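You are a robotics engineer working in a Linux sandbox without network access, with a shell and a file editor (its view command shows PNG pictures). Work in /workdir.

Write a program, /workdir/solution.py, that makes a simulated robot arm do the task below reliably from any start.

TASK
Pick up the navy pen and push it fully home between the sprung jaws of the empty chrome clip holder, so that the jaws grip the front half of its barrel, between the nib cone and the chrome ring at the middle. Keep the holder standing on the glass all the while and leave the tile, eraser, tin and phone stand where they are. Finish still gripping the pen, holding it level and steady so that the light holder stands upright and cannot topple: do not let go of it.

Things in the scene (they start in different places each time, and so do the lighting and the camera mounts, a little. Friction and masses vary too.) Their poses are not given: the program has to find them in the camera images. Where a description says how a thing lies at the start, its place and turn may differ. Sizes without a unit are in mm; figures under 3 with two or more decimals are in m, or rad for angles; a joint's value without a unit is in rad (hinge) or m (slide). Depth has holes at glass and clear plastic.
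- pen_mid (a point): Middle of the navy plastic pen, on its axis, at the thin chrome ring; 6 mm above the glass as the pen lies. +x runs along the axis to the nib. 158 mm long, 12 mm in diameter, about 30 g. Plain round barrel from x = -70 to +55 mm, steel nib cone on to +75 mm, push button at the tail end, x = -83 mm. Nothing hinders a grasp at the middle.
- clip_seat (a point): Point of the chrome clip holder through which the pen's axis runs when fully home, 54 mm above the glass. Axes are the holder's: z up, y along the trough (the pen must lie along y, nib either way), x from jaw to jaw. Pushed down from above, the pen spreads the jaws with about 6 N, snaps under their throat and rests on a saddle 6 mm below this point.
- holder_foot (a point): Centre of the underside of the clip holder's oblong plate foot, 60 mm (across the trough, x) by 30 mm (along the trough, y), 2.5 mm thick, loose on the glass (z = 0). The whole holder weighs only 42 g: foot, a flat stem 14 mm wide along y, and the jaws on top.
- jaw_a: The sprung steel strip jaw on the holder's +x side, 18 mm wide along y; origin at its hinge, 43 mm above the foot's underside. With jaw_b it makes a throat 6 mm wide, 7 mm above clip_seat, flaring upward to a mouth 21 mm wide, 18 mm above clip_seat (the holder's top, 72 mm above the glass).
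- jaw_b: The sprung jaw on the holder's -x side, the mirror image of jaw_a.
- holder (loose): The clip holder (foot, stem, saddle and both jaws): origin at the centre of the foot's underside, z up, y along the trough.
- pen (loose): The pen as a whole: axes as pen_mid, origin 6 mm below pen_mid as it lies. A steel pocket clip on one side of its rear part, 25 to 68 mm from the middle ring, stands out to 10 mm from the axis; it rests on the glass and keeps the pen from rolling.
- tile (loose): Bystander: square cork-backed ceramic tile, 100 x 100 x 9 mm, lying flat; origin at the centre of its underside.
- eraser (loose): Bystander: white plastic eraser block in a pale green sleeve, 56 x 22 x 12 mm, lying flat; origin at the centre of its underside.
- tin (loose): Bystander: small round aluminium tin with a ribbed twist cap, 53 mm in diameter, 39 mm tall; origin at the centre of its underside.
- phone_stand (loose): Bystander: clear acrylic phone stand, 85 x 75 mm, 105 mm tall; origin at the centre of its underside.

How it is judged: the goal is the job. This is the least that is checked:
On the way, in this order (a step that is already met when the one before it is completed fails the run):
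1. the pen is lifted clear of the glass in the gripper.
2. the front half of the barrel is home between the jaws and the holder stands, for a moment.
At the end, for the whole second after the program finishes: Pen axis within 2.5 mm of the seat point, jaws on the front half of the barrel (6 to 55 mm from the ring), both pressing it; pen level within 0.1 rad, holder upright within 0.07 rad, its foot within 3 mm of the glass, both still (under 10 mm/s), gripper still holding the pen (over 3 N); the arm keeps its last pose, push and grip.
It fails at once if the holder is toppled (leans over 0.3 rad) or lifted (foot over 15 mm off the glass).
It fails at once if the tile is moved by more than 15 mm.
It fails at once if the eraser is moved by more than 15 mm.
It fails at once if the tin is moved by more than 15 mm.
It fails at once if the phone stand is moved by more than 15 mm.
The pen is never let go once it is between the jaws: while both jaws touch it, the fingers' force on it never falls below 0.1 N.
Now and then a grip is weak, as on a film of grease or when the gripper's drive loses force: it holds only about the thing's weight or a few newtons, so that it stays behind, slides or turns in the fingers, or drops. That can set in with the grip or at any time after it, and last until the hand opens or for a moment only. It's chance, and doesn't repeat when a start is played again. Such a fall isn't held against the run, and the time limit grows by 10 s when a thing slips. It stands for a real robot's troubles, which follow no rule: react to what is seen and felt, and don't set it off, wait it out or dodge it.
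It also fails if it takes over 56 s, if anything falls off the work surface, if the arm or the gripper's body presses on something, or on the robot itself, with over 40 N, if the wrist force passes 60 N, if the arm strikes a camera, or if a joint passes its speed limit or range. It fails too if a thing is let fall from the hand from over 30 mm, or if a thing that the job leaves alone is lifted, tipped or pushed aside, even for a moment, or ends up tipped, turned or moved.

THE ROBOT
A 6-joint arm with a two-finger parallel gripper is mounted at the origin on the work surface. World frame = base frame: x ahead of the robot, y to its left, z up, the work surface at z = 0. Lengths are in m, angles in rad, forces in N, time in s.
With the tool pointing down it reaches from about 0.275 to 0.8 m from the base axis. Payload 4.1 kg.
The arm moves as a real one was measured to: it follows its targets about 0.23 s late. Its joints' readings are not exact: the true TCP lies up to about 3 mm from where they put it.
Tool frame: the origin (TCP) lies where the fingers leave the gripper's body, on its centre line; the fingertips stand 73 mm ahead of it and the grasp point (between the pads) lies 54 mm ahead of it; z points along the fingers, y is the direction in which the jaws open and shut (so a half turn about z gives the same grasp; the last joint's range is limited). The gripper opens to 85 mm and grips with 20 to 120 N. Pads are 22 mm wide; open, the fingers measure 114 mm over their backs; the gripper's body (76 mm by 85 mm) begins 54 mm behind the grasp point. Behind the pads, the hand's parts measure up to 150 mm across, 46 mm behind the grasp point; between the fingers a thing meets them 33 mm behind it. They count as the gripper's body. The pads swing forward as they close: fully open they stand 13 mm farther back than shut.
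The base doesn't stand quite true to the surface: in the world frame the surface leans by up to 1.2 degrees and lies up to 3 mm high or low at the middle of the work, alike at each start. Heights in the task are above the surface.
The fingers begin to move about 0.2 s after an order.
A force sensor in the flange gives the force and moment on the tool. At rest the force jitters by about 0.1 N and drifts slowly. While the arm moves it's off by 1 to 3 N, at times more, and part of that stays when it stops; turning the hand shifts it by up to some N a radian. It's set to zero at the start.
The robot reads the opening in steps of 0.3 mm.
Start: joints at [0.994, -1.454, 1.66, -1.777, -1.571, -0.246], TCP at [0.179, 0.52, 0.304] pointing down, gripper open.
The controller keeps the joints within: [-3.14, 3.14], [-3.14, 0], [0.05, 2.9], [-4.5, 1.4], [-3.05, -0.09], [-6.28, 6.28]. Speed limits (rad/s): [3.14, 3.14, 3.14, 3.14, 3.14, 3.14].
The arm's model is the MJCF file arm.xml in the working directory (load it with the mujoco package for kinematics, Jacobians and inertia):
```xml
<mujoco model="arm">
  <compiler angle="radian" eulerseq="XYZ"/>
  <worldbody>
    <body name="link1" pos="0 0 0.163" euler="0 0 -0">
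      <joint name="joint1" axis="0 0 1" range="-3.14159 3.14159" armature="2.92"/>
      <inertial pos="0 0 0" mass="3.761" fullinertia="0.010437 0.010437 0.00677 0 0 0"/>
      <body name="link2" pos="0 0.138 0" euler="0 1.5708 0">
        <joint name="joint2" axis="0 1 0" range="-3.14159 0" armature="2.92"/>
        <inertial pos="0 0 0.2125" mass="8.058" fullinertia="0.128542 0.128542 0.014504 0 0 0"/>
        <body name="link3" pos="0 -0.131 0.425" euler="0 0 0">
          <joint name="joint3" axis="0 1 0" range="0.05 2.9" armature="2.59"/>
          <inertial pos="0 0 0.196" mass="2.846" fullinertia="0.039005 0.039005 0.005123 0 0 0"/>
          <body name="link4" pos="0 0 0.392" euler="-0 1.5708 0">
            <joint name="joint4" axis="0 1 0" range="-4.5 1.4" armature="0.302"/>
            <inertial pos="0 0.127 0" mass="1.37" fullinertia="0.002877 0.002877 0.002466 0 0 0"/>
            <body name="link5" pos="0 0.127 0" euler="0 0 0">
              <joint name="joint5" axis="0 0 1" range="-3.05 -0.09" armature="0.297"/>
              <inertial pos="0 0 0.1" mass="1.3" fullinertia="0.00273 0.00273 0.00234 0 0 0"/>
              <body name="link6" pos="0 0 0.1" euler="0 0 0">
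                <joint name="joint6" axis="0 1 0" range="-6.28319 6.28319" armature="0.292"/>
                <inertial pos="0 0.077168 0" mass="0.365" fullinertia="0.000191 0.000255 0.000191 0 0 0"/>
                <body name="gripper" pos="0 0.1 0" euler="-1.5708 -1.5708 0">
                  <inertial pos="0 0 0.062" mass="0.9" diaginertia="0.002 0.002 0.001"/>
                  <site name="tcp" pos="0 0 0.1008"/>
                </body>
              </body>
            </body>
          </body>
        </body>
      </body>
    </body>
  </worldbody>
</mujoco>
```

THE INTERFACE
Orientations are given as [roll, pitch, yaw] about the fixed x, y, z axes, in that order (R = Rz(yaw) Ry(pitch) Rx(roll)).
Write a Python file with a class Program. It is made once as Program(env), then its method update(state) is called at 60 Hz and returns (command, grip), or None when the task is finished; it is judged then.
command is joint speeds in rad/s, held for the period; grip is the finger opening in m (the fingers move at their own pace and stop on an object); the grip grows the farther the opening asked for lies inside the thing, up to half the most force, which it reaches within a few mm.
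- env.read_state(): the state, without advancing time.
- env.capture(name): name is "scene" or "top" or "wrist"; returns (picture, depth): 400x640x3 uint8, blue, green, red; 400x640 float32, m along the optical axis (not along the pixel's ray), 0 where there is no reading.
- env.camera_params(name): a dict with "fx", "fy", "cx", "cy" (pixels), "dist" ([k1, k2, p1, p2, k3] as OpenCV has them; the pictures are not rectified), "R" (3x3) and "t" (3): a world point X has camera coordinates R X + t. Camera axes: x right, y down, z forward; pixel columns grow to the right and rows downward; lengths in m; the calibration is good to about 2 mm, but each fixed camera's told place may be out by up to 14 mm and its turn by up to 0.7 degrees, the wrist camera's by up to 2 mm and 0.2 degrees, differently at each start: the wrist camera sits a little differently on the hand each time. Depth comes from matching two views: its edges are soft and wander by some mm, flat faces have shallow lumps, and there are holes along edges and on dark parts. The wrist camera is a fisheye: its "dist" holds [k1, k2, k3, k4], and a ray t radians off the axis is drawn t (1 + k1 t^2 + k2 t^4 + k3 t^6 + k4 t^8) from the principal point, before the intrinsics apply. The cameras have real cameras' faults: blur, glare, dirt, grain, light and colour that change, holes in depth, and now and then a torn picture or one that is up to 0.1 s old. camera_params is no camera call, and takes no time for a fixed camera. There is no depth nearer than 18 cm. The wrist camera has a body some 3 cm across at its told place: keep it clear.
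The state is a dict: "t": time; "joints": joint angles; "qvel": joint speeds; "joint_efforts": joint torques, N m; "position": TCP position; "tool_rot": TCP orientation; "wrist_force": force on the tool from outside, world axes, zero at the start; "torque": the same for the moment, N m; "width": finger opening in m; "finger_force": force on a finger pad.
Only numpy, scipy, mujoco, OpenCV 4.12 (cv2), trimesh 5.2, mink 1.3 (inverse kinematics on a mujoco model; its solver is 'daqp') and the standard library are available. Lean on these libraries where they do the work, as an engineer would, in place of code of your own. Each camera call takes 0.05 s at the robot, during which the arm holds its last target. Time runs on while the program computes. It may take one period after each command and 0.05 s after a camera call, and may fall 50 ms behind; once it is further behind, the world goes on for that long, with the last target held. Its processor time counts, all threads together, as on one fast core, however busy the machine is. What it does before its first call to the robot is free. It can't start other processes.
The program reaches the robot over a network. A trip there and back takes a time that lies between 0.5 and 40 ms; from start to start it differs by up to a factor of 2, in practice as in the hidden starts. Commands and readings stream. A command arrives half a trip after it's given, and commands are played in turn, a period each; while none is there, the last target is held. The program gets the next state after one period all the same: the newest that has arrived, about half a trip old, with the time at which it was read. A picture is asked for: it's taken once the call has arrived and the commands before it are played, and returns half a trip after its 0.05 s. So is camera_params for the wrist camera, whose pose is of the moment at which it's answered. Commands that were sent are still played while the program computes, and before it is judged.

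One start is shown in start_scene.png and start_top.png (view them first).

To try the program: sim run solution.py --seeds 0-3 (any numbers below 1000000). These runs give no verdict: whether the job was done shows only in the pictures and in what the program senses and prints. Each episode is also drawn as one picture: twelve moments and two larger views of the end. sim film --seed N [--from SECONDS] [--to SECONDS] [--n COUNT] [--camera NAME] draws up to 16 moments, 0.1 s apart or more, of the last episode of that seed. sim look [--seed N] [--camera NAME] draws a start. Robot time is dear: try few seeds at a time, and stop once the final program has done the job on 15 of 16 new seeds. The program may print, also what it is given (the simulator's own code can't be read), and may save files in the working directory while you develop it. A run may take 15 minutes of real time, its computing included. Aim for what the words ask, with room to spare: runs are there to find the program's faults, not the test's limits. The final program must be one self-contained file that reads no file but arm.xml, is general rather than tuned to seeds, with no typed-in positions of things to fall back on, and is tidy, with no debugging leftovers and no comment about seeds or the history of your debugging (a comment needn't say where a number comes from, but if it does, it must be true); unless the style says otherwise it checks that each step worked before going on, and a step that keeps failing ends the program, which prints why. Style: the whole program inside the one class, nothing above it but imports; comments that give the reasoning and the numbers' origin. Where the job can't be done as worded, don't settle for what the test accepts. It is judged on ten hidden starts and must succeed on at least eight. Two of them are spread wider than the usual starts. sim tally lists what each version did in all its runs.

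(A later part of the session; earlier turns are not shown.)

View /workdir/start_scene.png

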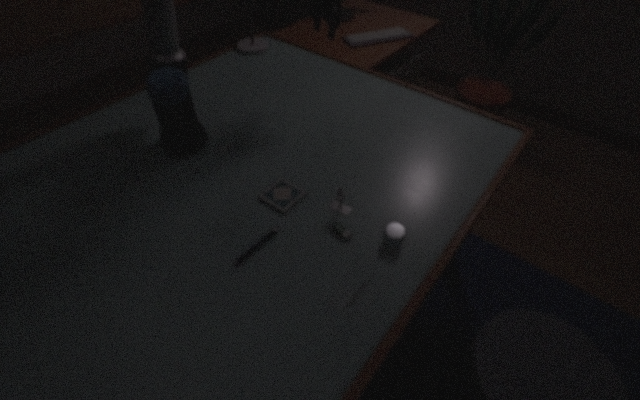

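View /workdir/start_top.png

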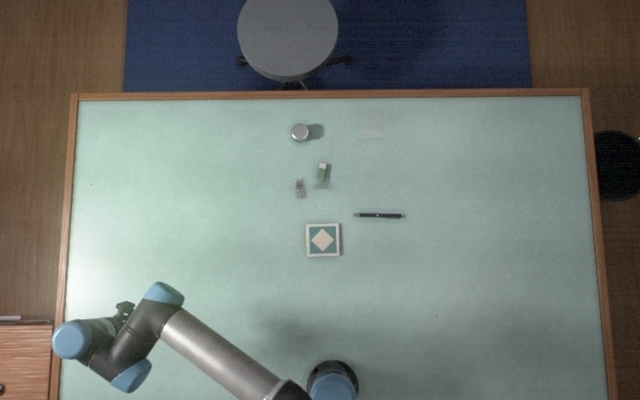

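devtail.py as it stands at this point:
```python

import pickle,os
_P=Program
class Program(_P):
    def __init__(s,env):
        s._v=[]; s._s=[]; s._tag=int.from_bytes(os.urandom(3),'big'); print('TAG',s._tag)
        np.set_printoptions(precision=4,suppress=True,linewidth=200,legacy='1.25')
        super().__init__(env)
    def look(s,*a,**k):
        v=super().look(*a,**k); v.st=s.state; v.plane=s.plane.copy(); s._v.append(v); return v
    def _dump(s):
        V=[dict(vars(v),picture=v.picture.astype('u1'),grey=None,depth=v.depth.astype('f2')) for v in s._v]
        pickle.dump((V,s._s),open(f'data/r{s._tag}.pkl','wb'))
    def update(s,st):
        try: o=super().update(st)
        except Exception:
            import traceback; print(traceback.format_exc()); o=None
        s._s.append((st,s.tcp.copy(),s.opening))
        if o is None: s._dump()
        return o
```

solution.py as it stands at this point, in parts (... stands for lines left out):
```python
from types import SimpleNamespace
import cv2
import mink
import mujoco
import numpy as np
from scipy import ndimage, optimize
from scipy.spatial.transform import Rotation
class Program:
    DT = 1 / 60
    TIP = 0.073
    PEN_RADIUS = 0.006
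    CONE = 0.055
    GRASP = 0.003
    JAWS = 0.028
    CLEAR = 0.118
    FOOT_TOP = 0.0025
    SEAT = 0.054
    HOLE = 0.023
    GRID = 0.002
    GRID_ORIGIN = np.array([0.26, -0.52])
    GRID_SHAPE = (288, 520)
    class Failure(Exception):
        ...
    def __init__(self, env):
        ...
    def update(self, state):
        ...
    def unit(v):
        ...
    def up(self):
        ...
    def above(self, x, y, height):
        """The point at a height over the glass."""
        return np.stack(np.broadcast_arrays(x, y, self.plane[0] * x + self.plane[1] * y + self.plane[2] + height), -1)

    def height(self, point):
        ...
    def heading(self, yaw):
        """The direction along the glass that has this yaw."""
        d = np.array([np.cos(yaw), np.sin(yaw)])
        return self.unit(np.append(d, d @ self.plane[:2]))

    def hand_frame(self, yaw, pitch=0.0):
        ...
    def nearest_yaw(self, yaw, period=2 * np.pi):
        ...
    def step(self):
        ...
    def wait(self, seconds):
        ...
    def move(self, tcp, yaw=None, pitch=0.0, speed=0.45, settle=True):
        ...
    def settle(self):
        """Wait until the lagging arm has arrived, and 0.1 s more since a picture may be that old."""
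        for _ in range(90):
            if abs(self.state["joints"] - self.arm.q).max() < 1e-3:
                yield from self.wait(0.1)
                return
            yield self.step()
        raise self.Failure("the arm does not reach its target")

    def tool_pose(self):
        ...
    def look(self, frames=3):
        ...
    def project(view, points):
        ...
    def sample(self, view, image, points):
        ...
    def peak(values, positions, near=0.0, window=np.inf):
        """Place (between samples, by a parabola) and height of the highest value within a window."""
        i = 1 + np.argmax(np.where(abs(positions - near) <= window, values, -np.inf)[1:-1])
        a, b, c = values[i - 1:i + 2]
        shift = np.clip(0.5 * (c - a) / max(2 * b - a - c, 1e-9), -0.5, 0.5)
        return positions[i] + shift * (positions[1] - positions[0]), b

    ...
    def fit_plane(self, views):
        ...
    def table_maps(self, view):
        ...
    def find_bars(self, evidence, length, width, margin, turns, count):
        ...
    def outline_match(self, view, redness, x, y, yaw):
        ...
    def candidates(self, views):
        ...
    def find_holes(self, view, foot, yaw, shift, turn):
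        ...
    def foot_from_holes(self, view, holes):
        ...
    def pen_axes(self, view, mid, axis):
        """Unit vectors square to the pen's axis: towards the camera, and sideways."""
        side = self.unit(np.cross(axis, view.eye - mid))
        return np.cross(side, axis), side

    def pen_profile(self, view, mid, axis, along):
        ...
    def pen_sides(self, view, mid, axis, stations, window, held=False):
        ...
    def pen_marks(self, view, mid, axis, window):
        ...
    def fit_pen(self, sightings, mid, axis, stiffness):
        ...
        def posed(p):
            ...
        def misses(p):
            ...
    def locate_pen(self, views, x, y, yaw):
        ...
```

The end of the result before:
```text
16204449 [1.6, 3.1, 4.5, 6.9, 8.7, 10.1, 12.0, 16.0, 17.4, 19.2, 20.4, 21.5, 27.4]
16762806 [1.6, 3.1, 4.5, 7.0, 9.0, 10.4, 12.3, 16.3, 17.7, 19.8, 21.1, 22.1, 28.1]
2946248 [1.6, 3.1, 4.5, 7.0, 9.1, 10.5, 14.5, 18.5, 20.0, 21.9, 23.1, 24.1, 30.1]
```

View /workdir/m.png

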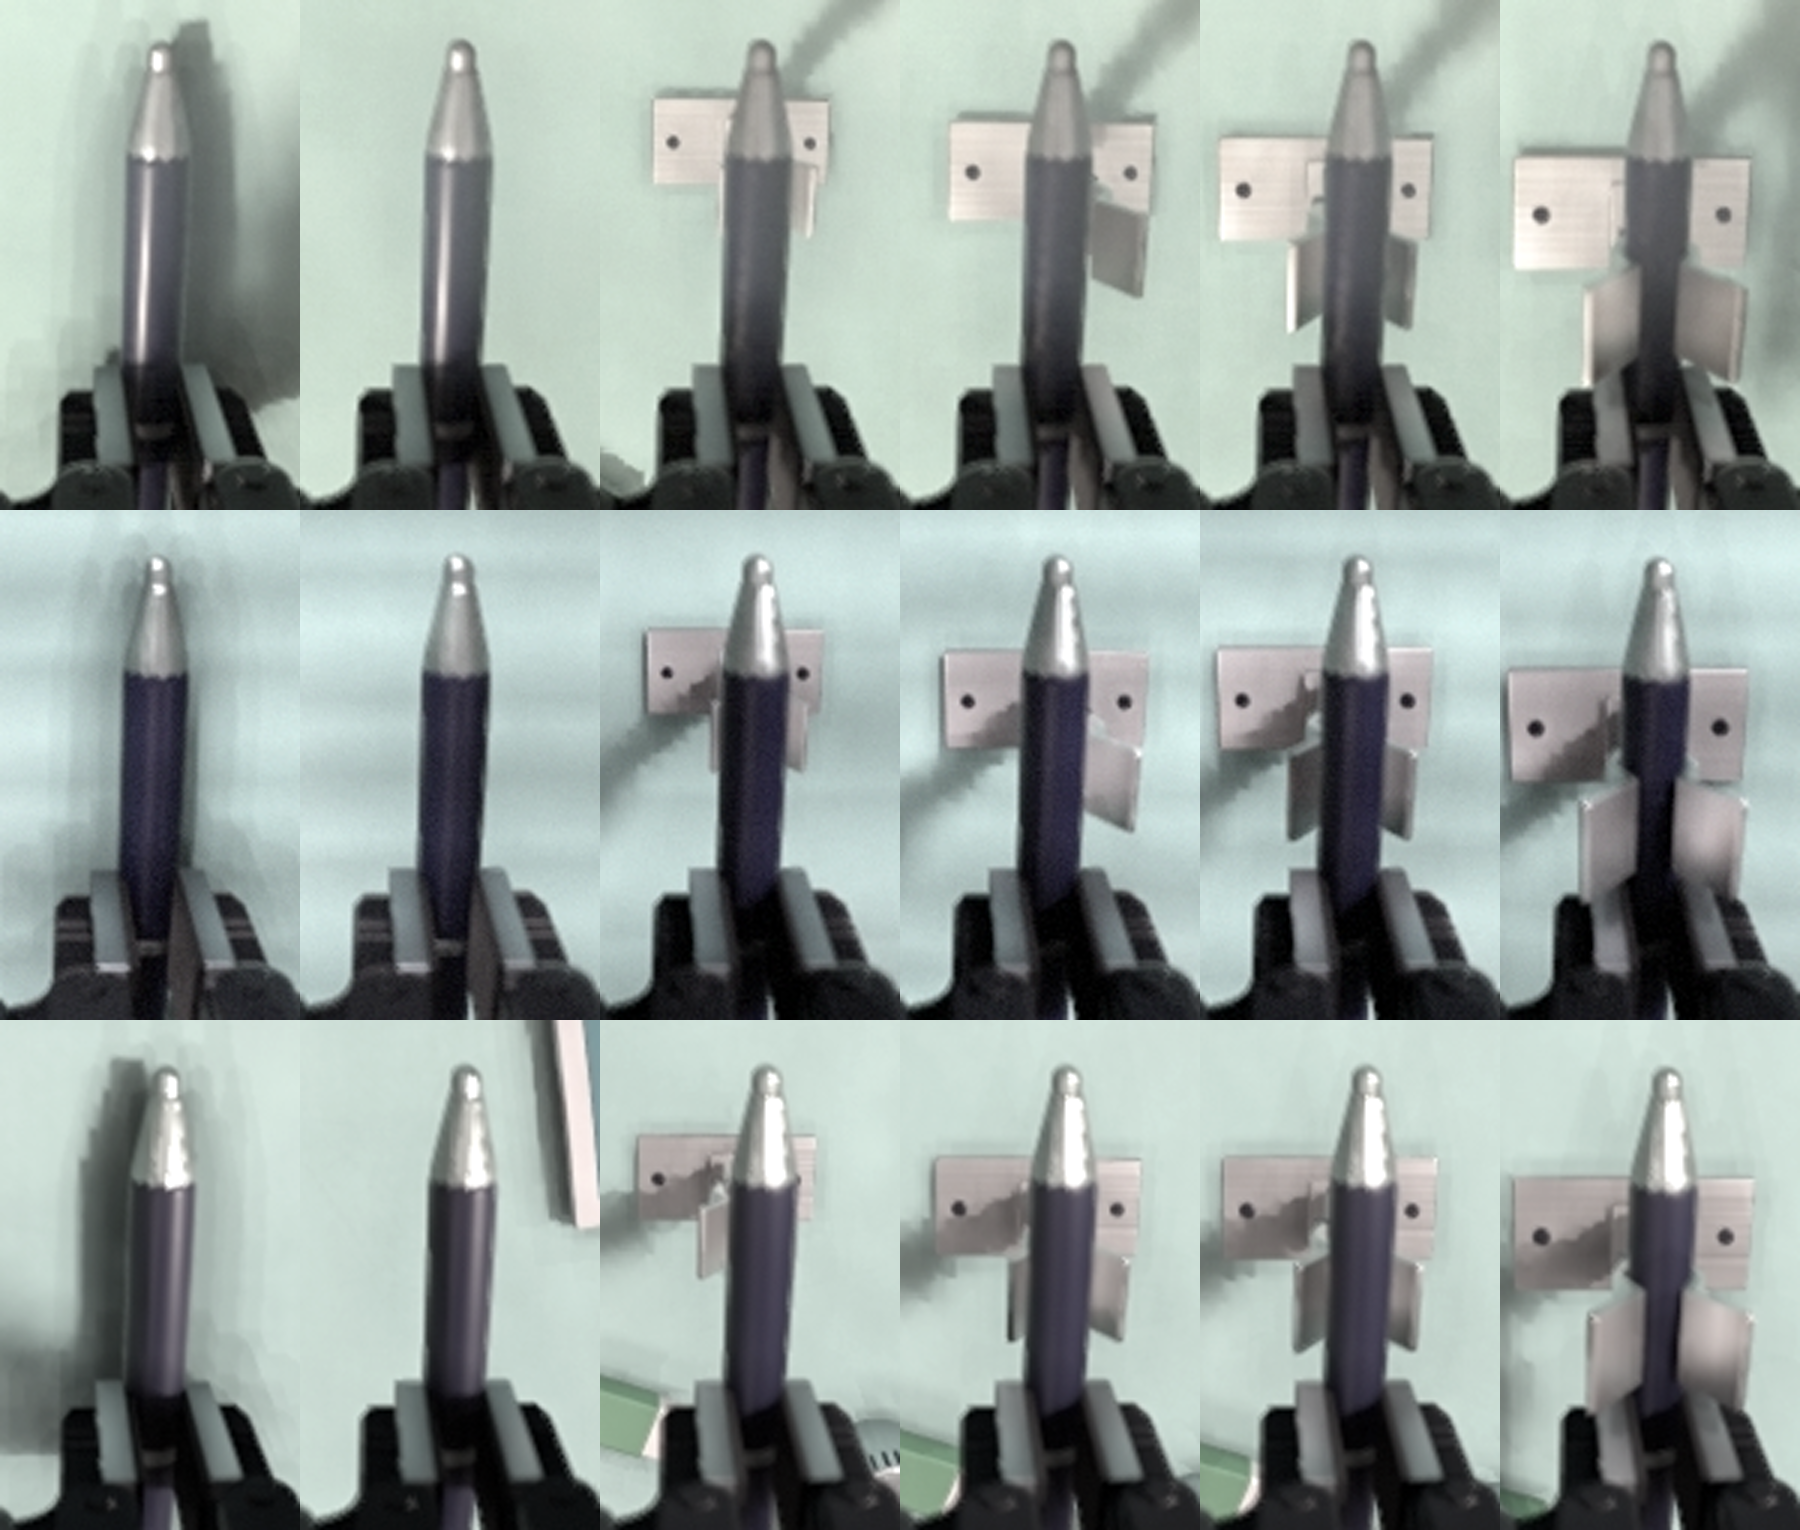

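```bash
cd /workdir; cat > solution.py <<'E'
from types import SimpleNamespace

import cv2
import mink
import mujoco
import numpy as np
from scipy import ndimage, optimize
from scipy.spatial.transform import Rotation


class Program:
    """Picks up the pen, pushes it into the clip holder and keeps hold of it.

    The wrist camera does all the measuring. The pen is held with its nib towards that camera, so pen and
    holder show in one picture and the error of the camera's mount cancels between them. Touch ends each
    downward move. The steps are generators that yield one period's joint speeds at a time.
    """

    DT = 1 / 60

    # Sizes from the task.
    TIP = 0.073          # fingertips ahead of the TCP
    PEN_RADIUS = 0.006
    CONE = 0.055         # base of the nib cone, ahead of the ring
    FOOT_TOP = 0.0025
    SEAT = 0.054
    # The foot's two dark screw holes lie this far either side of its centre (triangulated in wrist pictures).
    HOLE = 0.023

    GRASP = 0.003        # pads' centre ahead of the ring: near balance, and it puts the jaws mid-barrel
    LEVER = 0.025        # pads' centre to jaws' centre: half a pad (11 mm), half a jaw (9 mm) and a 5 mm gap
    CLEAR = 0.118        # fingertip height for travel, over the tallest thing (the 105 mm stand)
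    OPEN = 0.030         # 9 mm either side of the pen, yet narrow enough to fit between its neighbours
    FIRM = 30.0          # half the pad force of a full grip
    SLIP = 0.035         # pen turn in the fingers that counts as a slip: half the holder's allowed lean

    # Grid over the glass for the first search; it spans the arm's reach ahead of the base.
    GRID = 0.002
    GRID_ORIGIN = np.array([0.26, -0.52])
    GRID_SHAPE = (288, 520)

    class Failure(Exception):
        """A step cannot be done; the program ends."""

    class Slip(Exception):
        """The grasp has failed; the pen has to be taken afresh."""

    def __init__(self, env):
        self.env = env
        cv2.setNumThreads(1)
        model = mujoco.MjModel.from_xml_path("arm.xml")
        self.arm = mink.Configuration(model)
        self.reach = mink.FrameTask("tcp", "site", position_cost=1.0, orientation_cost=0.5)
        self.limits = [mink.ConfigurationLimit(model),
                       mink.VelocityLimit(model, {f"joint{i}": 2.7 for i in range(1, 7)})]
        self.state = None
        self.tcp, self.yaw, self.pitch = None, 0.0, 0.0   # the commanded pose
        self.opening = self.OPEN
        self.plane = np.zeros(3)                          # the glass: z = a x + b y + c
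        self.mount = None                                 # wrist camera parameters in the tool frame
        self.foot, self.trough = None, 0.0                # the holder's foot, and the hand's yaw at it
        self.picked = None                                # the commanded pose at the last grasp
        self.held = None                                  # the pen's ring in the tool frame
        self.steps = self.run()

    def update(self, state):
        self.state = state
        try:
            return next(self.steps), self.opening
        except StopIteration:
            return None
        except self.Failure as why:
            print(f"Failed at {state['t']:.1f} s: {why}")
            return None

    # ------------------------------------------------------------------ the job

    def run(self):
        self.arm.update(self.state["joints"])
        self.tcp, self.yaw = self.state["position"], self.state["tool_rot"][2]
        stand = self.find_stand()
        pens = []
        for _ in range(4):
            pen = yield from self.find_pen(pens)
            if pen is None:
                pen = yield from self.search(stand)
            try:
                yield from self.pick(*pen)
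                yield from self.align()
                yield from self.push()
                yield from self.check_home()
                return
            except self.Slip as why:
                print(f"At {self.state['t']:.1f} s {why}; taking the pen afresh")
                pens = yield from self.put_back()
        raise self.Failure("the pen slipped in four grasps running")

    def search(self, stand):
        """Survey the glass, measure the holder and return the pen's (mid, axis)."""
        # Each row of three views covers about 0.4 m of x; the later rows are for things outside the first.
        for x in (0.48, 0.38, 0.58):
            views = []
            for y in np.copysign(0.2, self.tcp[1]) * np.array([1, 0, -1]):
                yield from self.move(np.array([x, y, 0.35]), self.nearest_yaw(0.0))
                views.append(self.look(1))
            if self.foot is None:
                self.plane = self.fit_plane(views)
            pens, holders = self.candidates(views)
            missing = "pen"
            if pens:
                # The survey mostly shows which way the nib points, which saves a half turn later.
                rough = self.locate_pen(views, *pens[0])
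                if rough is not None:
                    pens[0] = (*rough[0][:2], self.yaw_of(rough[1]))
                if (yield from self.find_holder(holders, stand, pens[0][2])):
                    pen = yield from self.find_pen(pens)
                    if pen is not None:
                        return pen
                else:
                    missing = "holder"
        raise self.Failure(f"the {missing} was not found in three surveys")

    def find_holder(self, guesses, stand, pen_yaw):
        """Measure the holder from above, at the yaw that the hand will have there with the pen."""
        for x, y, across in guesses:
            yaw = min(across + np.pi / 2, across - np.pi / 2,
                      key=lambda a: -np.cos(a - pen_yaw) - 100 * self.clearance(x, y, a, stand))
            yaw = self.nearest_yaw(yaw)
            # The camera stays in the trough's plane, where the jaws hide neither hole. The second view
            # moves the holder off any dirt on the lens.
            for ahead in (0.050, 0.110):
                yield from self.hover(self.above(x, y, self.CLEAR), yaw, (ahead, self.mount.eye[1], self.TIP))
                found = self.locate_holder(self.look(), self.above(x, y, 0.0), yaw, 0.012, 0.4)
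                if found is not None:
                    self.foot, self.trough = found
                    # Depth puts the glass up to 4 mm off; the holes put it within about 1 mm.
                    self.plane[2] += self.height(self.foot)
                    return True
        return False

    def find_pen(self, guesses):
        """The pen's (mid, axis) from views on both sides of a guess, 90 mm apart to fix its height; or None."""
        for x, y, yaw in guesses:
            yaw = self.nearest_yaw(yaw)
            views = []
            for ahead, aside in ((0.060, -0.065), (0.060, 0.025), (0.110, -0.020)):
                yield from self.hover(self.above(x, y, self.CLEAR), yaw, (ahead, aside, self.TIP))
                views.append(self.look())
                pen = self.locate_pen(views, x, y, yaw) if len(views) > 1 else None
                if pen is not None:
                    return pen
        return None

    def pick(self, mid, axis):
        """Grasp the pen, nib towards the camera, and lift it."""
        yaw = self.nearest_yaw(self.yaw_of(axis))
        # The measured slope is good to about 0.04; more means that the pen leans on something.
        slope = np.arcsin(axis @ self.up)
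        pitch = slope if abs(slope) > 0.08 else 0.0
        spot = mid + self.GRASP * axis
        yield from self.hover(self.above(*spot[:2], self.CLEAR), yaw, (0, 0, self.TIP), settle=False)
        # A pen that was dropped may lie against the 12 mm eraser, so then feel the way from higher up.
        start = 0.0 if self.picked is None else 0.008
        yield from self.hover(spot + start * self.up, yaw, (0, 0, self.TIP), pitch)
        # The pads can only take the pen with their last 6 mm, and the camera's mount may be 2 mm out: find
        # the glass by touch, then back off by the 2 mm that the pads swing forward in closing.
        if (yield from self.lower(start + 0.013, 0.006, 2.5)):
            yield from self.move(self.tcp + 0.002 * self.up, pitch=pitch, settle=False)
        yield from self.wait(0.15)
        self.opening = 0.0
        yield from self.wait(0.7)
        self.picked = SimpleNamespace(tcp=self.tcp, yaw=yaw, pitch=pitch, guess=(*mid[:2], yaw), carried=False)
        self.check_grip()

        position, rotation = self.tool_pose()
        self.held = np.array([-self.GRASP, 0.0, (spot - position) @ rotation[:, 2]])
        cone = self.held_cone(self.hand_view(3), 0.008)
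        if cone is None:
            raise self.Slip("the nib does not show ahead of the fingers")
        self.held[0] = cone[1][0] - self.CONE
        yield from self.move(self.above(*self.tcp[:2], self.CLEAR + self.TIP))
        self.check_grip()
        view = self.hand_view(3)
        sides = self.pen_sides(view, self.held, np.eye(3)[0], np.arange(0.026, 0.051, 0.004), 0.004, held=True)
        if sides:
            self.held[1] = np.median([point[1] - (self.held[2] - point[2]) * -side[2] / side[1]
                                      for _, point, side in sides])
        self.check_pen(view)

    def align(self):
        """Carry the pen over the holder, measure the holder again and centre the pen over its mouth."""
        self.picked.carried = True
        self.trough = self.nearest_yaw(self.trough)
        # Standing 4 mm aside keeps the pen from hiding a screw hole.
        jaws = self.jaw_point() + (0, 0.004, 0)
        high = self.above(*self.foot[:2], self.CLEAR + self.TIP - jaws[2])
        yield from self.hover(high, self.trough, jaws, speed=0.3, settle=False)
        self.check_grip()
        # 29 mm over the seat, the pen's underside clears the holder's top by 5 mm.
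        yield from self.hover(self.seat(0.029), self.trough, jaws)
        self.check_grip()
        self.check_pen(self.hand_view(3))
        # If lens dirt hides a hole here, the first measure stands: taken at this yaw, it is good to 1 mm.
        found = self.locate_holder(self.look(), self.foot, self.trough, 0.008, 0.15)
        if found is not None:
            foot, self.trough = found
            self.foot = foot + self.up * ((self.foot - foot) @ self.up) / 2
        yield from self.hover(self.seat(0.018), self.trough, self.jaw_point())

    def push(self):
        """Push the pen down to the saddle, watching it in the fingers.

        As felt in trials: the pen meets the jaws 13.5 mm over the seat, the push peaks at 11 mm and is gone
        by 6 mm, and the saddle then rises at 5 N/mm. So a force in the last 4 mm is the saddle.
        """
        rest = yield from self.resting_force()
        turn, levelled = 0.0, 0
        for tick in range(900):
            self.tcp = self.tcp - 0.006 * self.DT * self.up
            yield self.step()
            load, height = self.force() - rest, self.pen_height(turn)
            if height < 0.004 and load > 3.0:
                print('saddle', height, load)
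                # Give up the lag, bar a little that keeps the foot pressed flat on the glass.
                self.halt(0.0004)
                return
            if load > 15.0 or height < -0.005:
                self.halt(-0.001)
                yield from self.wait(0.4)
                raise self.Failure(f"the pen did not seat: {load:.0f} N at {height * 1000:.0f} mm over the seat")
            if tick % 12 or not self.has_turned(self.hand_view(1), turn):
                continue
            self.halt()
            yield from self.wait(0.3)
            view = self.hand_view(3)
            if not self.has_turned(view, turn):
                continue
            turn = self.pen_turn(view)
            print('turn', turn, turn and self.pen_height(turn), load)
            # Above the peak of the push the jaws shed the pen; below it they would cling and lift the holder.
            if turn is None or self.pen_height(turn) > 0.0105:
                yield from self.move(self.tcp + 0.020 * self.up, pitch=self.pitch, settle=False)
                raise self.Slip("the pen turned in the fingers under the push")
            levelled += 1
            if levelled > 3:
                raise self.Failure("the pen keeps turning in the fingers, and is too deep in the jaws to let go")
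            yield from self.level(turn)
            if self.pen_height(turn) < 0.0015:
                return
        raise self.Failure("the arm does not go down")

    def level(self, turn):
        """Tilt the hand about the jaws, so that a pen which has turned in the fingers lies level again."""
        height = max(self.pen_height(turn), 0.0)
        yield from self.hover(self.seat(height), self.trough, self.jaw_point(turn), -turn)

    def check_home(self):
        """Confirm that the pen lies level over the holder's foot, firmly held."""
        for _ in range(3):
            yield from self.wait(0.5)
            turn = self.pen_turn(self.hand_view(3))
            if turn is None:
                raise self.Failure("the pen is no longer seen in the fingers")
            if abs(turn + self.pitch) > self.SLIP:
                yield from self.level(turn)
                continue
            found = self.locate_holder(self.look(), self.foot, self.trough, 0.006, 0.15)
            position, rotation = self.tool_pose()
            foot = self.foot if found is None else found[0]
            aside = (foot - position - rotation @ self.jaw_point(turn)) @ rotation[:, 1]
            print('home', turn, aside, found and found[0] - self.foot, found and found[1] - self.trough, self.pen_height(turn))
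            # 1.5 mm between foot and pen, 54 mm apart in height, is a lean of 0.03.
            if abs(aside) > 0.0015:
                yield from self.move(self.tcp + aside * rotation[:, 1], pitch=self.pitch)
                continue
            if self.state["finger_force"] < 3.0:
                raise self.Failure("the pen is home but the grip has gone slack")
            print(f"Pen home at {self.state['t']:.1f} s, held with {self.state['finger_force']:.0f} N")
            return
        raise self.Failure("pen and holder do not settle level and upright")

    def put_back(self):
        """Lay the pen down where it was taken, if it is still in hand. Returns guesses of where it lies."""
        picked = self.picked
        if picked.carried:
            yield from self.rise()
        if self.holding() and self.height(self.tcp) > self.height(picked.tcp) + 0.02:
            yaw = self.nearest_yaw(picked.yaw)
            yield from self.move(self.above(*picked.tcp[:2], self.CLEAR + self.TIP), yaw, speed=0.3, settle=False)
            if self.holding():
                # A pen that has turned touches with one end first, so the last 18 mm go by feel.
                yield from self.move(picked.tcp + 0.018 * self.up, pitch=picked.pitch)
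                yield from self.lower(0.0175, 0.012, 6.0)
                yield from self.wait(0.2)
                picked.carried = False
        self.opening = self.OPEN
        yield from self.wait(0.4)
        yield from self.rise()
        # A pen lost on the way may be anywhere and may have struck the holder: that calls for a new survey.
        return [] if picked.carried else [picked.guess]

    # ------------------------------------------------------------------ the pen in the hand

    def holding(self):
        """The 12 mm pen reads 9 mm in a full grip; empty fingers shut."""
        return 0.006 < self.state["width"] < 0.015

    def check_grip(self):
        if not self.holding():
            raise self.Slip("the pen is not between the fingers")
        if self.state["finger_force"] < self.FIRM:
            raise self.Slip("the grip is weak")

    def check_pen(self, view):
        if self.has_turned(view, 0.0):
            raise self.Slip("the pen has shifted in the fingers")

    def has_turned(self, view, known):
        turn = self.pen_turn(view)
        return turn is None or abs(turn - known) > self.SLIP

    def held_cone(self, view, window):
        marks = self.pen_marks(view, self.held, np.eye(3)[0], window)
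        return next((mark for mark in marks if mark[0] == self.CONE), None)

    def turned(self, x, turn):
        """Where the pen's point at tool x goes when the pen turns nib-up about the pads' centre."""
        return np.stack(np.broadcast_arrays(x * np.cos(turn), self.held[1], self.held[2] - x * np.sin(turn)), -1)

    def jaw_point(self, turn=0.0):
        """The point of the pen's axis, in the tool frame, that is to go to the seat."""
        return self.turned(self.LEVER, turn)

    def pen_turn(self, view):
        """The pen's nib-up turn since the grasp, from the shift of the cone's base; None if that is lost."""
        cone = self.held_cone(view, 0.010)
        if cone is None:
            return None
        _, point, normal = cone
        turns = np.arange(-0.2, 0.5, 0.002)
        return turns[np.argmin(abs((self.turned(self.held[0] + self.CONE, turns) - point) @ normal))]

    def pen_height(self, turn):
        """Height of the pen's axis over the seat."""
        position, rotation = self.tool_pose()
        return (position + rotation @ self.jaw_point(turn) - self.seat(0.0)) @ self.up

    # ------------------------------------------------------------------ geometry

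    @staticmethod
    def unit(v):
        return v / np.linalg.norm(v, axis=-1, keepdims=True)

    @staticmethod
    def yaw_of(direction):
        return np.arctan2(direction[1], direction[0])

    @property
    def up(self):
        return self.unit(np.array([-self.plane[0], -self.plane[1], 1.0]))

    def above(self, x, y, height):
        """The point at a height over the glass."""
        a, b, c = self.plane
        return np.stack([x, y, a * x + b * y + c + height], -1)

    def height(self, point):
        return point[2] - self.above(*point[:2], 0.0)[2]

    def seat(self, height):
        return self.foot + (self.SEAT + height) * self.up

    def heading(self, yaw):
        """The direction along the glass that has this yaw."""
        flat = np.array([np.cos(yaw), np.sin(yaw)])
        return self.unit(np.append(flat, flat @ self.plane[:2]))

    def hand_frame(self, yaw, pitch=0.0):
        """Tool axes: z square into the glass and x along the yaw, then x raised by the pitch."""
        x = self.heading(yaw)
        return np.column_stack([x, np.cross(x, self.up), -self.up]) @ Rotation.from_euler("y", pitch).as_matrix()

    def nearest_yaw(self, yaw):
        """The equal yaw nearest the hand's. Joint 6 is joint 1 less the yaw, so 4.5 rad keeps it in range."""
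        options = yaw + 2 * np.pi * np.arange(-2, 3)
        options = options[abs(options) < 4.5]
        return options[np.argmin(abs(options - self.yaw))]

    def tool_pose(self):
        return self.state["position"], Rotation.from_euler("xyz", self.state["tool_rot"]).as_matrix()

    def clearance(self, x, y, yaw, obstacles):
        """Gap, up to 50 mm, between the obstacles and the pen's ends and hand's corners when seated at a yaw."""
        outline = np.array([[-0.111, 0], [0.047, 0], [-0.063, 0.043], [-0.063, -0.043], [-0.025, 0.07], [-0.025, -0.07]])
        points = (x, y) + outline @ self.hand_frame(yaw)[:2, :2].T
        return np.linalg.norm(points[:, None] - obstacles, axis=2).min(initial=0.05)

    # ------------------------------------------------------------------ motion

    def step(self):
        """One period's joint speeds towards the commanded pose."""
        rotation = mink.SO3.from_matrix(self.hand_frame(self.yaw, self.pitch))
        self.reach.set_target(mink.SE3.from_rotation_and_translation(rotation, self.tcp))
        speeds = mink.solve_ik(self.arm, [self.reach], self.DT, "daqp", damping=1e-6, limits=self.limits)
        self.arm.integrate_inplace(speeds, self.DT)
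        return speeds

    def wait(self, seconds):
        for _ in range(round(seconds / self.DT)):
            yield self.step()

    def move(self, tcp, yaw=None, pitch=0.0, speed=0.45, settle=True):
        """Straight minimum-jerk move at a mean speed.

        Peak rates are 1.9 times the mean, so 1.3 rad/s for the last joint peaks well inside its 3.14.
        The square-root term keeps the acceleration under 2.6 m/s^2.
        """
        start = np.array([*self.tcp, self.yaw, self.pitch])
        change = np.array([*tcp, self.yaw if yaw is None else yaw, pitch]) - start
        distance = np.linalg.norm(change[:3])
        swing = self.yaw_of(tcp) - self.yaw_of(start)
        seconds = max(0.25, distance / speed, 1.5 * np.sqrt(distance), 4 * abs(change[4]),
                      (abs(change[3] - swing) + 0.3 * abs(swing)) / 1.3)
        for u in np.linspace(0, 1, round(seconds / self.DT) + 1)[1:]:
            pose = start + change * u ** 3 * (10 - 15 * u + 6 * u * u)
            self.tcp, self.yaw, self.pitch = pose[:3], pose[3], pose[4]
            yield self.step()
        if settle:
            yield from self.settle()

    def hover(self, point, yaw, offset, pitch=0.0, **how):
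        """Bring the point at an offset in the tool frame to a world point."""
        yield from self.move(point - self.hand_frame(yaw, pitch) @ offset, yaw, pitch, **how)

    def rise(self):
        yield from self.move(self.above(*self.tcp[:2], self.CLEAR + self.TIP), settle=False)

    def settle(self):
        """Wait until the lagging arm has arrived, and 0.1 s more since a picture may be that old."""
        for tick in range(90):
            # Under load the arm stays a little short of its target, so the tolerance grows with time.
            if abs(self.state["joints"] - self.arm.q).max() < (1e-3 if tick < 40 else 4e-3):
                yield from self.wait(0.1)
                return
            yield self.step()
        raise self.Failure("the arm is blocked short of its target")

    def force(self):
        return self.state["wrist_force"] @ self.up

    def resting_force(self):
        """The sensor's offset changes with every move, so it is read anew before each touch."""
        readings = []
        for _ in range(6):
            yield self.step()
            readings.append(self.force())
        return np.mean(readings)

    def halt(self, press=0.0):
        """Stop a descent at the arm's present height, less `press`, rather than at the target it lags behind."""
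        self.tcp = self.tcp + self.up * ((self.state["position"] - self.tcp) @ self.up - press)

    def lower(self, distance, speed, limit):
        """Go down slowly until a force is felt; returns whether it was."""
        rest = yield from self.resting_force()
        for _ in range(round(distance / speed / self.DT)):
            self.tcp = self.tcp - speed * self.DT * self.up
            yield self.step()
            if self.force() - rest > limit:
                self.halt()
                return True
        return False

    # ------------------------------------------------------------------ cameras

    def shoot(self, camera, frames):
        """A view: camera parameters with a picture. The median of three removes grain and torn frames."""
        shots = [self.env.capture("wrist") for _ in range(frames)]
        pictures = [picture for picture, _ in shots]
        if frames == 3:
            a, b, c = pictures
            pictures = [np.maximum(np.minimum(a, b), np.minimum(np.maximum(a, b), c))]
        picture = pictures[0].astype(np.float32)
        return SimpleNamespace(**vars(camera), picture=picture, depth=shots[-1][1],
                               grey=cv2.transform(picture, np.full((1, 3), 1 / 3)))

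    def look(self, frames=3):
        """A view in the world frame, from the resting hand."""
        camera = SimpleNamespace(**self.env.camera_params("wrist"))
        camera.eye = -camera.R.T @ camera.t
        if self.mount is None:
            position, rotation = self.tool_pose()
            self.mount = SimpleNamespace(**{**vars(camera), "R": camera.R @ rotation, "t": camera.t + camera.R @ position,
                                            "eye": (camera.eye - position) @ rotation})
        return self.shoot(camera, frames)

    def hand_view(self, frames):
        """A view in the tool frame, in which a held pen stands still even while the arm moves."""
        return self.shoot(self.mount, frames)

    @staticmethod
    def matrix(camera):
        return np.array([[camera.fx, 0, camera.cx], [0, camera.fy, camera.cy], [0, 0, 1]])

    @staticmethod
    def project(view, points):
        """Pixels of an array of points, by the fisheye law of the task."""
        p = points @ view.R.T + view.t
        radius = np.hypot(p[..., 0], p[..., 1]) + 1e-12
        angle = np.arctan2(radius, p[..., 2])
        scale = angle * np.polyval([*view.dist[::-1], 1.0], angle ** 2) / radius
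        return (p[..., :2] * scale[..., None] * (view.fx, view.fy) + (view.cx, view.cy)).astype(np.float32)

    def sample(self, view, image, points):
        """The image's values at a 2-D array of points, plus 8 grey levels to tame noise in dark ratios."""
        values = cv2.remap(image, self.project(view, points), None, cv2.INTER_CUBIC, borderMode=cv2.BORDER_REPLICATE)
        return np.maximum(values, 0) + 8

    @staticmethod
    def peak(values, positions, near, window):
        """Place (between samples, by a parabola) and height of the highest value within a window."""
        i = 1 + np.argmax(np.where(abs(positions - near) <= window, values, -np.inf)[1:-1])
        a, b, c = values[i - 1:i + 2]
        shift = np.clip(0.5 * (c - a) / max(2 * b - a - c, 1e-9), -0.5, 0.5)
        return positions[i] + shift * (positions[1] - positions[0]), b

    # ------------------------------------------------------------------ survey

    def find_stand(self):
        """(x, y) points of the clear stand, which is a hole some 25 pixels wide in the top camera's depth."""
        camera = SimpleNamespace(**self.env.camera_params("top"))
        _, depth = self.env.capture("top")
        rows, columns = np.nonzero(cv2.morphologyEx(np.uint8(depth == 0), cv2.MORPH_OPEN, np.ones((15, 15)))[::3, ::3])
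        if not len(rows):
            return np.empty((0, 2))
        rays = cv2.undistortPoints(3.0 * np.stack([columns, rows], -1)[None], self.matrix(camera), camera.dist)[:, 0]
        rays = np.column_stack([rays, np.ones(len(rays))]) @ camera.R
        eye = -camera.R.T @ camera.t
        return (eye + rays * (0.05 - eye[2]) / rays[:, 2:])[:, :2]   # at half the stand's height

    def fit_plane(self, views):
        """The glass, fitted to depth in ever narrower bands, which shed the things on it."""
        clouds = []
        for view in views:
            v, u = np.mgrid[0:400:6, 0:640:6]
            depth = view.depth[v, u]
            ok = (depth > 0) & (np.hypot(u - view.cx, v - view.cy) < 230)
            if ok.any():
                pixels = np.stack([u[ok], v[ok]], -1)[None].astype(float)
                rays = cv2.fisheye.undistortPoints(pixels, self.matrix(view), view.dist)[0]
                clouds.append((np.column_stack([rays, np.ones(len(rays))]) * depth[ok, None] - view.t) @ view.R)
        cloud = np.vstack([np.empty((0, 3)), *clouds])
        terms = np.column_stack([cloud[:, :2], np.ones(len(cloud))])
        plane = np.zeros(3)
        for band in (0.03, 0.01, 0.005, 0.003):
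            near = abs(terms @ plane - cloud[:, 2]) < band
            if near.sum() < 200:
                raise self.Failure("the glass does not show in the depth pictures")
            plane = np.linalg.lstsq(terms[near], cloud[near, 2], rcond=None)[0]
        return plane

    def table_maps(self, view, grid):
        """Redness and darkness against the glass around, from -1 to 1, on the grid; NaN where unseen.

        The glass is green and chrome is not, so red over green shows the holder and ignores shadows. In
        trial pictures the log ratio of the holder exceeded 0.06, and the log darkness of the pen 0.5.
        """
        pixels = self.project(view, grid)
        # The hand fills the picture below row 238, and the lens is dark at its rim.
        seen = (pixels[..., 1] > 2) & (pixels[..., 1] < 238) & (abs(pixels[..., 0] - view.cx) < 290)
        logs = np.log(cv2.remap(view.picture, pixels, None, cv2.INTER_LINEAR) + 8)
        nearest = ndimage.distance_transform_edt(~seen[4::8, 4::8], return_distances=False, return_indices=True)
        maps = []
        for raw, full in ((logs[..., 2] - logs[..., 1], 0.06), (-logs[..., 1], 0.5)):
            glass = cv2.resize(ndimage.median_filter(raw[4::8, 4::8][tuple(nearest)], 9), raw.shape[::-1])
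            maps.append(np.where(seen, np.clip((raw - glass) / full, -1, 1), np.nan))
        return maps

    def find_bars(self, evidence, length, width, margin, turns, count):
        """The best ((x, y, yaw), score) of a filled rectangle with a clear surround, on the grid."""
        half = round((length / 2 + margin + 0.012) / self.GRID)
        i, j = np.mgrid[-half:half + 1, -half:half + 1] * self.GRID
        yaws = np.arange(turns) * np.pi / turns
        scores = []
        for yaw in yaws:
            outside = np.maximum(abs(i * np.cos(yaw) + j * np.sin(yaw)) - length / 2,
                                 abs(j * np.cos(yaw) - i * np.sin(yaw)) - width / 2)
            body, surround = outside < 0, (outside > margin) & (outside < margin + 0.010)
            scores.append(cv2.filter2D(evidence, -1, np.float32(body / body.sum() - surround / surround.sum())))
        best = np.max(scores, 0)
        found = []
        for _ in range(count):
            row, column = np.unravel_index(best.argmax(), best.shape)
            yaw = yaws[np.argmax([score[row, column] for score in scores])]
            found.append(((*(self.GRID_ORIGIN + self.GRID * np.array([row, column])), yaw), best[row, column]))
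            cv2.circle(best, (int(column), int(row)), round(0.7 * length / self.GRID), -1, -1)
        return found

    def outline_match(self, view, redness, x, y, yaw):
        """Correlation of a view's redness with the holder's outline, as cast on the grid from that view."""
        outline = np.zeros(self.GRID_SHAPE, np.uint8)
        axes = np.array([self.heading(yaw), self.heading(yaw + np.pi / 2), self.up])
        foot = self.above(x, y, 0.0)
        boxes = ((0.030, 0.015, 0.0, 0.0025), (0.003, 0.007, 0.0, 0.045), (0.009, 0.009, 0.045, 0.072))
        for across, along, low, high in boxes:   # foot, stem, jaws
            corners = np.stack(np.meshgrid([-across, across], [-along, along], [low, high]), -1).reshape(-1, 3)
            rays = foot + corners @ axes - view.eye
            cast = view.eye + rays * ((foot + 0.004 * self.up - view.eye) @ self.up / (rays @ self.up))[:, None]
            cells = np.round((cast[:, :2] - self.GRID_ORIGIN) / self.GRID)[:, ::-1].astype(np.int32)
            cv2.fillConvexPoly(outline, cv2.convexHull(cells), 1)
        region = (cv2.dilate(outline, np.ones((21, 21))) > 0) & np.isfinite(redness)
        if outline[region].sum() < 200 or redness[region].std() == 0:
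            return 0.0
        return np.corrcoef(outline[region], redness[region])[0, 1]

    def candidates(self, views):
        """Likely (x, y, yaw) of the pen and of the holder, best first; a close look has the last word."""
        x, y = np.indices(self.GRID_SHAPE) * self.GRID + self.GRID_ORIGIN[:, None, None]
        grid = self.above(x, y, 0.004)   # between the foot's top and the pen's axis
        redness, darkness = np.array([self.table_maps(view, grid) for view in views]).transpose(1, 0, 2, 3)
        # Low things coincide in the mean of the views, while tall things, glare and lens dirt do not.
        red, dark = (np.float32(np.nansum(m, 0) / np.maximum(np.isfinite(m).sum(0), 1.5)) for m in (redness, darkness))
        pens = self.find_bars(np.maximum(dark, 0), 0.135, 0.012, 0.007, 30, 3)
        holders = [(pose, np.mean([self.outline_match(view, r, *pose) for view, r in zip(views, redness)]))
                   for pose, _ in self.find_bars(np.maximum(red, -0.5 * np.minimum(red, 0) * -1), 0.060, 0.030, 0.002, 18, 6)]
        holders.sort(key=lambda holder: -holder[1])
        print('cand', np.round([s for _, s in pens], 2), np.round([s for _, s in holders], 2))
        # In trials the true pen scored over 0.75 and the true holder over 0.55. The arm reaches 0.8 m.
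        return ([pose for pose, score in found if score > least and np.hypot(*pose[:2]) < 0.8][:2]
                for found, least in ((pens, 0.45), (holders, 0.3)))

    # ------------------------------------------------------------------ the holder, close up

    def locate_holder(self, view, foot, trough, shift, turn):
        """(foot, trough yaw) from the two screw holes, within a shift and a turn of a guess; or None."""
        ticks = np.arange(-100, 101) * 0.0005
        frame = self.hand_frame(trough)
        points = foot + self.FOOT_TOP * self.up + ticks[:, None, None] * frame[:, 1] + ticks[:, None] * frame[:, 0]
        smooth = cv2.GaussianBlur(self.sample(view, view.grey, points), (0, 0), 1.5)
        # A hole is 4 mm (8 cells) wide: a closing fills it, and it is darker than all of a ring around it.
        closed = cv2.morphologyEx(smooth, cv2.MORPH_CLOSE, cv2.getStructuringElement(cv2.MORPH_ELLIPSE, (15, 15)))
        dots = cv2.GaussianBlur(closed - smooth, (0, 0), 1.5)
        ring = np.uint8(abs(np.hypot(*np.mgrid[-8:9, -8:9]) - 7) < 0.7)
        contrast = (cv2.erode(smooth, ring) - smooth) / closed
        spots = np.argwhere((dots == cv2.dilate(dots, np.ones((7, 7)))) & (contrast > 0.04))
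        places, strengths = ticks[spots], contrast[tuple(spots.T)]
        span, middle = places[None] - places[:, None], (places[None] + places[:, None]) / 2
        fitting = ((abs(np.linalg.norm(span, axis=2) - 2 * self.HOLE) < 0.002)
                   & (abs(np.arctan2(span[..., 1], span[..., 0])) < turn) & (np.linalg.norm(middle, axis=2) < shift))
        if not fitting.any():
            return None
        holes = []
        for i, j in spots[list(np.unravel_index(np.argmax(fitting * np.outer(strengths, strengths)), fitting.shape))]:
            window = np.s_[max(i - 5, 0):i + 6, max(j - 5, 0):j + 6]
            weight = np.maximum(dots[window] - 0.5 * dots[i, j], 0)
            holes.append(np.tensordot(weight, points[window], 2) / weight.sum())
        # The holes' known spacing fixes their range along the rays.
        between = holes[1] - holes[0]
        top = view.eye + (np.mean(holes, 0) - view.eye) * 2 * self.HOLE / np.linalg.norm(between)
        return top - self.FOOT_TOP * self.up, trough + np.arctan2(between @ frame[:, 0], between @ frame[:, 1])

    # ------------------------------------------------------------------ the pen, close up
    # A sighting is (s, point, normal): the pen's axis at s from the ring lies in that plane of sight.

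    def pen_axes(self, view, mid, axis):
        """Unit vectors square to the pen's axis: towards the camera, and sideways."""
        side = self.unit(np.cross(axis, view.eye - mid))
        return np.cross(side, axis), side

    def pen_profile(self, view, mid, axis, along):
        """Log brightness along the side of the barrel that faces the camera."""
        facing, side = self.pen_axes(view, mid, axis)
        around = np.linspace(-0.7, 0.7, 9)[:, None]
        skin = self.PEN_RADIUS * (np.cos(around) * facing + np.sin(around) * side)
        return np.log(self.sample(view, view.grey, mid + along[:, None, None] * axis + skin)).mean(1)

    def pen_sides(self, view, mid, axis, stations, window, held=False):
        """Sightings of the axis midway between the barrel's two edges.

        A lying pen merges with its shadow in brightness, but not in colour, where it looks 10.5 mm wide.
        A held pen has no shadow beside it, and there brightness is the sharper.
        """
        _, side = self.pen_axes(view, mid, axis)
        cell = 0.00025
        across = np.arange(-100, 101) * cell
        radius = self.PEN_RADIUS if held else 0.00525
        gap = round(radius / cell)
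        sightings = []
        for s in stations:
            strip = mid + (s + np.linspace(-0.004, 0.004, 13))[:, None, None] * axis + across[:, None] * side
            colours = self.sample(view, view.picture, strip).mean(0)
            profile = colours.mean(1) / colours.mean() if held else np.log(colours) @ (-2, 6, -4)
            slope = ndimage.gaussian_filter1d(profile, 1.5 if held else 4, order=1)
            # The square roots favour two fair edges over one strong one.
            rising, falling = np.sqrt(np.maximum(slope, 0)), np.sqrt(np.maximum(-slope, 0))
            centre, _ = self.peak(np.roll(rising, -gap) + np.roll(falling, gap), across, 0, window)
            right, rise = self.peak(slope, across, centre + radius, 0.0012)
            left, fall = self.peak(-slope, across, centre - radius, 0.0012)
            if min(rise, fall) > 0.004:
                sightings.append((s, mid + s * axis + (left + right) / 2 * side, side))
        return sightings

    def pen_marks(self, view, mid, axis, window):
        """Sightings of the ring, a bright line, and of the cone's base, a step from dark to bright."""
        along = np.arange(-80, 320) * 0.00025
        profile = self.pen_profile(view, mid, axis, along)
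        _, side = self.pen_axes(view, mid, axis)
        ridge = ndimage.gaussian_filter1d(profile, 3) - ndimage.gaussian_filter1d(profile, 12)
        step = 10 * ndimage.gaussian_filter1d(profile, 3, order=1)
        # The log finds the step in any light, but only on a linear scale does its place not move with the light.
        linear = ndimage.gaussian_filter1d(np.exp(profile), 3, order=1)
        ring, ring_strength = self.peak(ridge, along, 0.0, window)
        cone, cone_strength = self.peak(step, along, self.CONE, window)
        cone, _ = self.peak(linear, along, cone, 0.001)
        return [(s, mid + place * axis, self.unit(np.cross(side, mid + place * axis - view.eye)))
                for s, place, strength in ((0.0, ring, ring_strength), (self.CONE, cone, cone_strength)) if strength > 0.04]

    def fit_pen(self, sightings, mid, axis, stiffness):
        """The (mid, axis) that best meets the sightings, and how many of them agree with it.

        The stiffness ties the pen's height and slope to their given values.
        """
        stations, points, normals = map(np.array, zip(*sightings))
        side = self.unit(np.cross(self.up, axis))
        lift = np.cross(axis, side)

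        def posed(p):
            return mid + p[0] * axis + p[1] * side + p[2] * lift, self.unit(axis + p[3] * side + p[4] * lift)

        def misses(p):
            m, a = posed(p)
            off = ((m + stations[:, None] * a - points) * normals).sum(1)
            return np.append(off, p * (1e-3, 1e-3, stiffness, 1e-4, 0.05 * stiffness))

        fit = optimize.least_squares(misses, np.zeros(5), loss="cauchy", f_scale=0.0004, x_scale=(1, 1, 1, 20, 20))
        return *posed(fit.x), np.sum(abs(fit.fun[:len(sightings)]) < 0.0008)

    def locate_pen(self, views, x, y, yaw):
        """Ring and nib direction of a lying pen near a rough pose; None if what lies there is no pen."""
        mid, axis = self.above(x, y, self.PEN_RADIUS), self.heading(yaw)
        stations = np.arange(-0.048, 0.05, 0.012)
        for window in (0.012, 0.003):
            sides = [s for view in views for s in self.pen_sides(view, mid, axis, stations, window)]
            if len(sides) < 6:
                return None
            mid, axis, _ = self.fit_pen(sides, mid, axis, 0.1)

        # Slide the pattern of ring, cone base and the navy's rounded end (76 mm behind) along it, both ways.
        along = np.arange(-260, 261) * 0.0005
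        options = []
        for direction in (axis, -axis):
            profile = np.mean([self.pen_profile(view, mid, direction, along) for view in views], 0)
            ridge = ndimage.gaussian_filter1d(profile, 2) - ndimage.gaussian_filter1d(profile, 8)
            step = 5 * ndimage.gaussian_filter1d(profile, 3, order=1)
            pattern = 2 * ridge + 2 * np.interp(along + self.CONE, along, step) - np.interp(along - 0.076, along, step)
            place, score = self.peak(pattern, along, 0, 0.045)
            options.append((score, mid + place * direction, direction))
        _, mid, axis = max(options, key=lambda option: option[0])

        for window in (0.003, 0.002):
            marks = [s for view in views for s in self.pen_marks(view, mid, axis, window)]
            sides = [s for view in views for s in self.pen_sides(view, mid, axis, stations, window)]
            if len(marks) <= len(views) or len(sides) < 6:
                return None
            mid, axis, agreeing = self.fit_pen(marks + sides, mid, axis, 0.03)
        print('pen', np.round([o[0] for o in options], 2), agreeing, len(marks), len(sides), mid, self.height(mid), axis @ self.up)
        return (mid, axis) if agreeing >= 5 * len(views) else None
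E
python - <<'E'
s=open('solution.py').read()
s=s.replace("np.maximum(red, -0.5 * np.minimum(red, 0) * -1)","np.maximum(red, -0.5 * red)")
s=s.replace('''            self.held[1] = np.median([point[1] - (self.held[2] - point[2]) * -side[2] / side[1]
                                      for _, point, side in sides])''','''            self.held[1] += np.median([(point - self.held) @ side / side[1] for _, point, side in sides])''')
open('solution.py','w').write(s)
s=open('devtail.py').read()
s=s.replace("def look(s,*a,**k):\n        v=super().look(*a,**k);","def pen_turn(s,v):\n        t=super().pen_turn(v); s._t.append(None if t is None else round(float(t),3)); return t\n    def shoot(s,*a,**k):\n        v=super().shoot(*a,**k);").replace("s._v=[];","s._v=[]; s._t=[];").replace("    def _dump(s):\n","    def _dump(s):\n        print('turns',s._t,'held',s.held)\n")
s=s.replace("depth=v.depth.astype('f2')","depth=v.depth.astype('f2') if i<3 else None").replace("for v in s._v]","for i,v in enumerate(s._v)]")
open('devtail.py','w').write(s)
E
cat solution.py devtail.py > dev.py; sim run dev.py --seeds 14-17 | grep -v drawn
```

```text
seed 14: ran (45.73 s, 1.16 s of it while the program computed)
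  peaks (forces smoothed over 0.04 s; joint_speed as a share of its limit): {'wrist_N': 11.79, 'joint_speed': 0.65}
  printed:
    TAG 11141875
    cand [0.87 0.39 0.31] [ 0.23  0.04  0.02  0.02 -0.01 -0.13]
    pen [1.44 0.87] 31 6 27 [ 0.6628 -0.151   0.0062] 0.004781902855127236 -0.015414175750013442
    cand [0.76 0.31 0.3 ] [ 0.35  0.35  0.06  0.04  0.04 -0.14]
    cand [0.88 0.35 0.31] [ 0.89  0.44  0.15  0.14  0.05 -0.13]
    pen [1.51 0.79] 31 6 27 [ 0.6629 -0.1513  0.0059] 0.004325688572203963 -0.0071724102219932456
    pen [1.63 0.81] 22 4 18 [ 0.6628 -0.1521  0.0087] 0.008334894744403333 -0.024644133720928475
    saddle 0.000995913476126159 4.3190502806848565
    home 0.012000000000000177 -0.0001472134809802915 [-0.     -0.0002 -0.0002] 0.002909981809111395 0.0013271686923060784
    Pen home at 43.8 s, held with 61 N
    turns [0.0, 0.002, 0.002, 0.002, 0.004, 0.002, 0.004, 0.008, 0.01, 0.008, 0.004, 0.0, -0.002, -0.002, -0.002, -0.002, -0.008, 0.006, 0.012] held [-0.0025 -0.0007  0.0651]
seed 15: ran (27.56 s, 0.45 s of it while the program computed)
  peaks (forces smoothed over 0.04 s; joint_speed as a share of its limit): {'wrist_N': 13.85, 'joint_speed': 0.56}
  printed:
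    TAG 15381384
    cand [0.87 0.32 0.31] [ 0.86  0.41  0.25  0.16  0.09 -0.11]
    pen [0.78 1.45] 23 6 26 [0.5082 0.2894 0.0156] 0.006408827976937644 0.017345411551887728
    pen [1.75 1.01] 22 4 18 [0.5101 0.2887 0.0166] 0.007099521207533117 -0.0327657242485193
    saddle 0.001443195007943036 3.064387283975005
    home 0.018000000000000183 4.628730623921604e-05 [ 0.0001 -0.0002  0.0003] 0.010827827967659465 0.0017779134822979528
    Pen home at 25.7 s, held with 61 N
    turns [0.004, 0.004, 0.002, 0.004, 0.002, 0.004, 0.014, 0.016, 0.016, 0.014, 0.01, 0.008, 0.002, 0.002, 0.0, 0.002, 0.002, 0.018] held [-0.0019 -0.0029  0.0648]
seed 16: ran (27.67 s, 0.33 s of it while the program computed)
  peaks (forces smoothed over 0.04 s; joint_speed as a share of its limit): {'wrist_N': 19.14, 'joint_speed': 0.69}
  printed:
    TAG 11360337
    cand [0.92 0.37 0.35] [ 0.89  0.48  0.28  0.02  0.01 -0.15]
    pen [0.86 1.61] 33 6 27 [ 0.447  -0.2162  0.0052] 0.00705725873128627 0.001984563054854042
    pen [1.33 0.77] 22 4 18 [ 0.4502 -0.2183  0.0062] 0.006846081085443671 -0.018460345334506346
    saddle 0.0007247570370680692 3.3051824020284646
    home 0.020000000000000184 0.00020087048848885345 [ 0.0001 -0.0002  0.0002] 0.0015983668795556127 0.0011514926012692857
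    Pen home at 25.9 s, held with 61 N
    turns [0.0, 0.006, 0.006, 0.008, 0.006, 0.006, 0.014, 0.016, 0.02, 0.016, 0.014, 0.012, 0.008, 0.006, 0.004, 0.004, 0.002, 0.006, 0.02] held [-0.0021 -0.0014  0.065 ]
seed 17: ran (29.23 s, 0.38 s of it while the program computed)
  peaks (forces smoothed over 0.04 s; joint_speed as a share of its limit): {'wrist_N': 13.3, 'joint_speed': 0.75}
  printed:
    TAG 12349073
    cand [0.89 0.38 0.35] [ 0.91  0.47  0.41  0.37  0.08 -0.14]
    pen [0.87 1.54] 27 6 27 [0.5453 0.3024 0.0169] 0.006138895923954085 0.024760102706947396
    pen [1.52 0.77] 21 4 18 [0.5424 0.3    0.0175] 0.008019428516365938 -0.007976468378439308
    saddle 0.0013139212771406269 3.3157745346353145
    home 0.01600000000000018 0.0002495201379987162 [0.0003 0.0001 0.0003] -0.0013061886494480923 0.0015482422876110862
    Pen home at 27.4 s, held with 61 N
    turns [-0.004, 0.002, 0.002, 0.0, 0.0, 0.002, 0.01, 0.012, 0.012, 0.01, 0.006, 0.006, 0.0, -0.002, 0.0, 0.0, 0.0, 0.016] held [-0.0027 -0.0014  0.0643]
4 run
```

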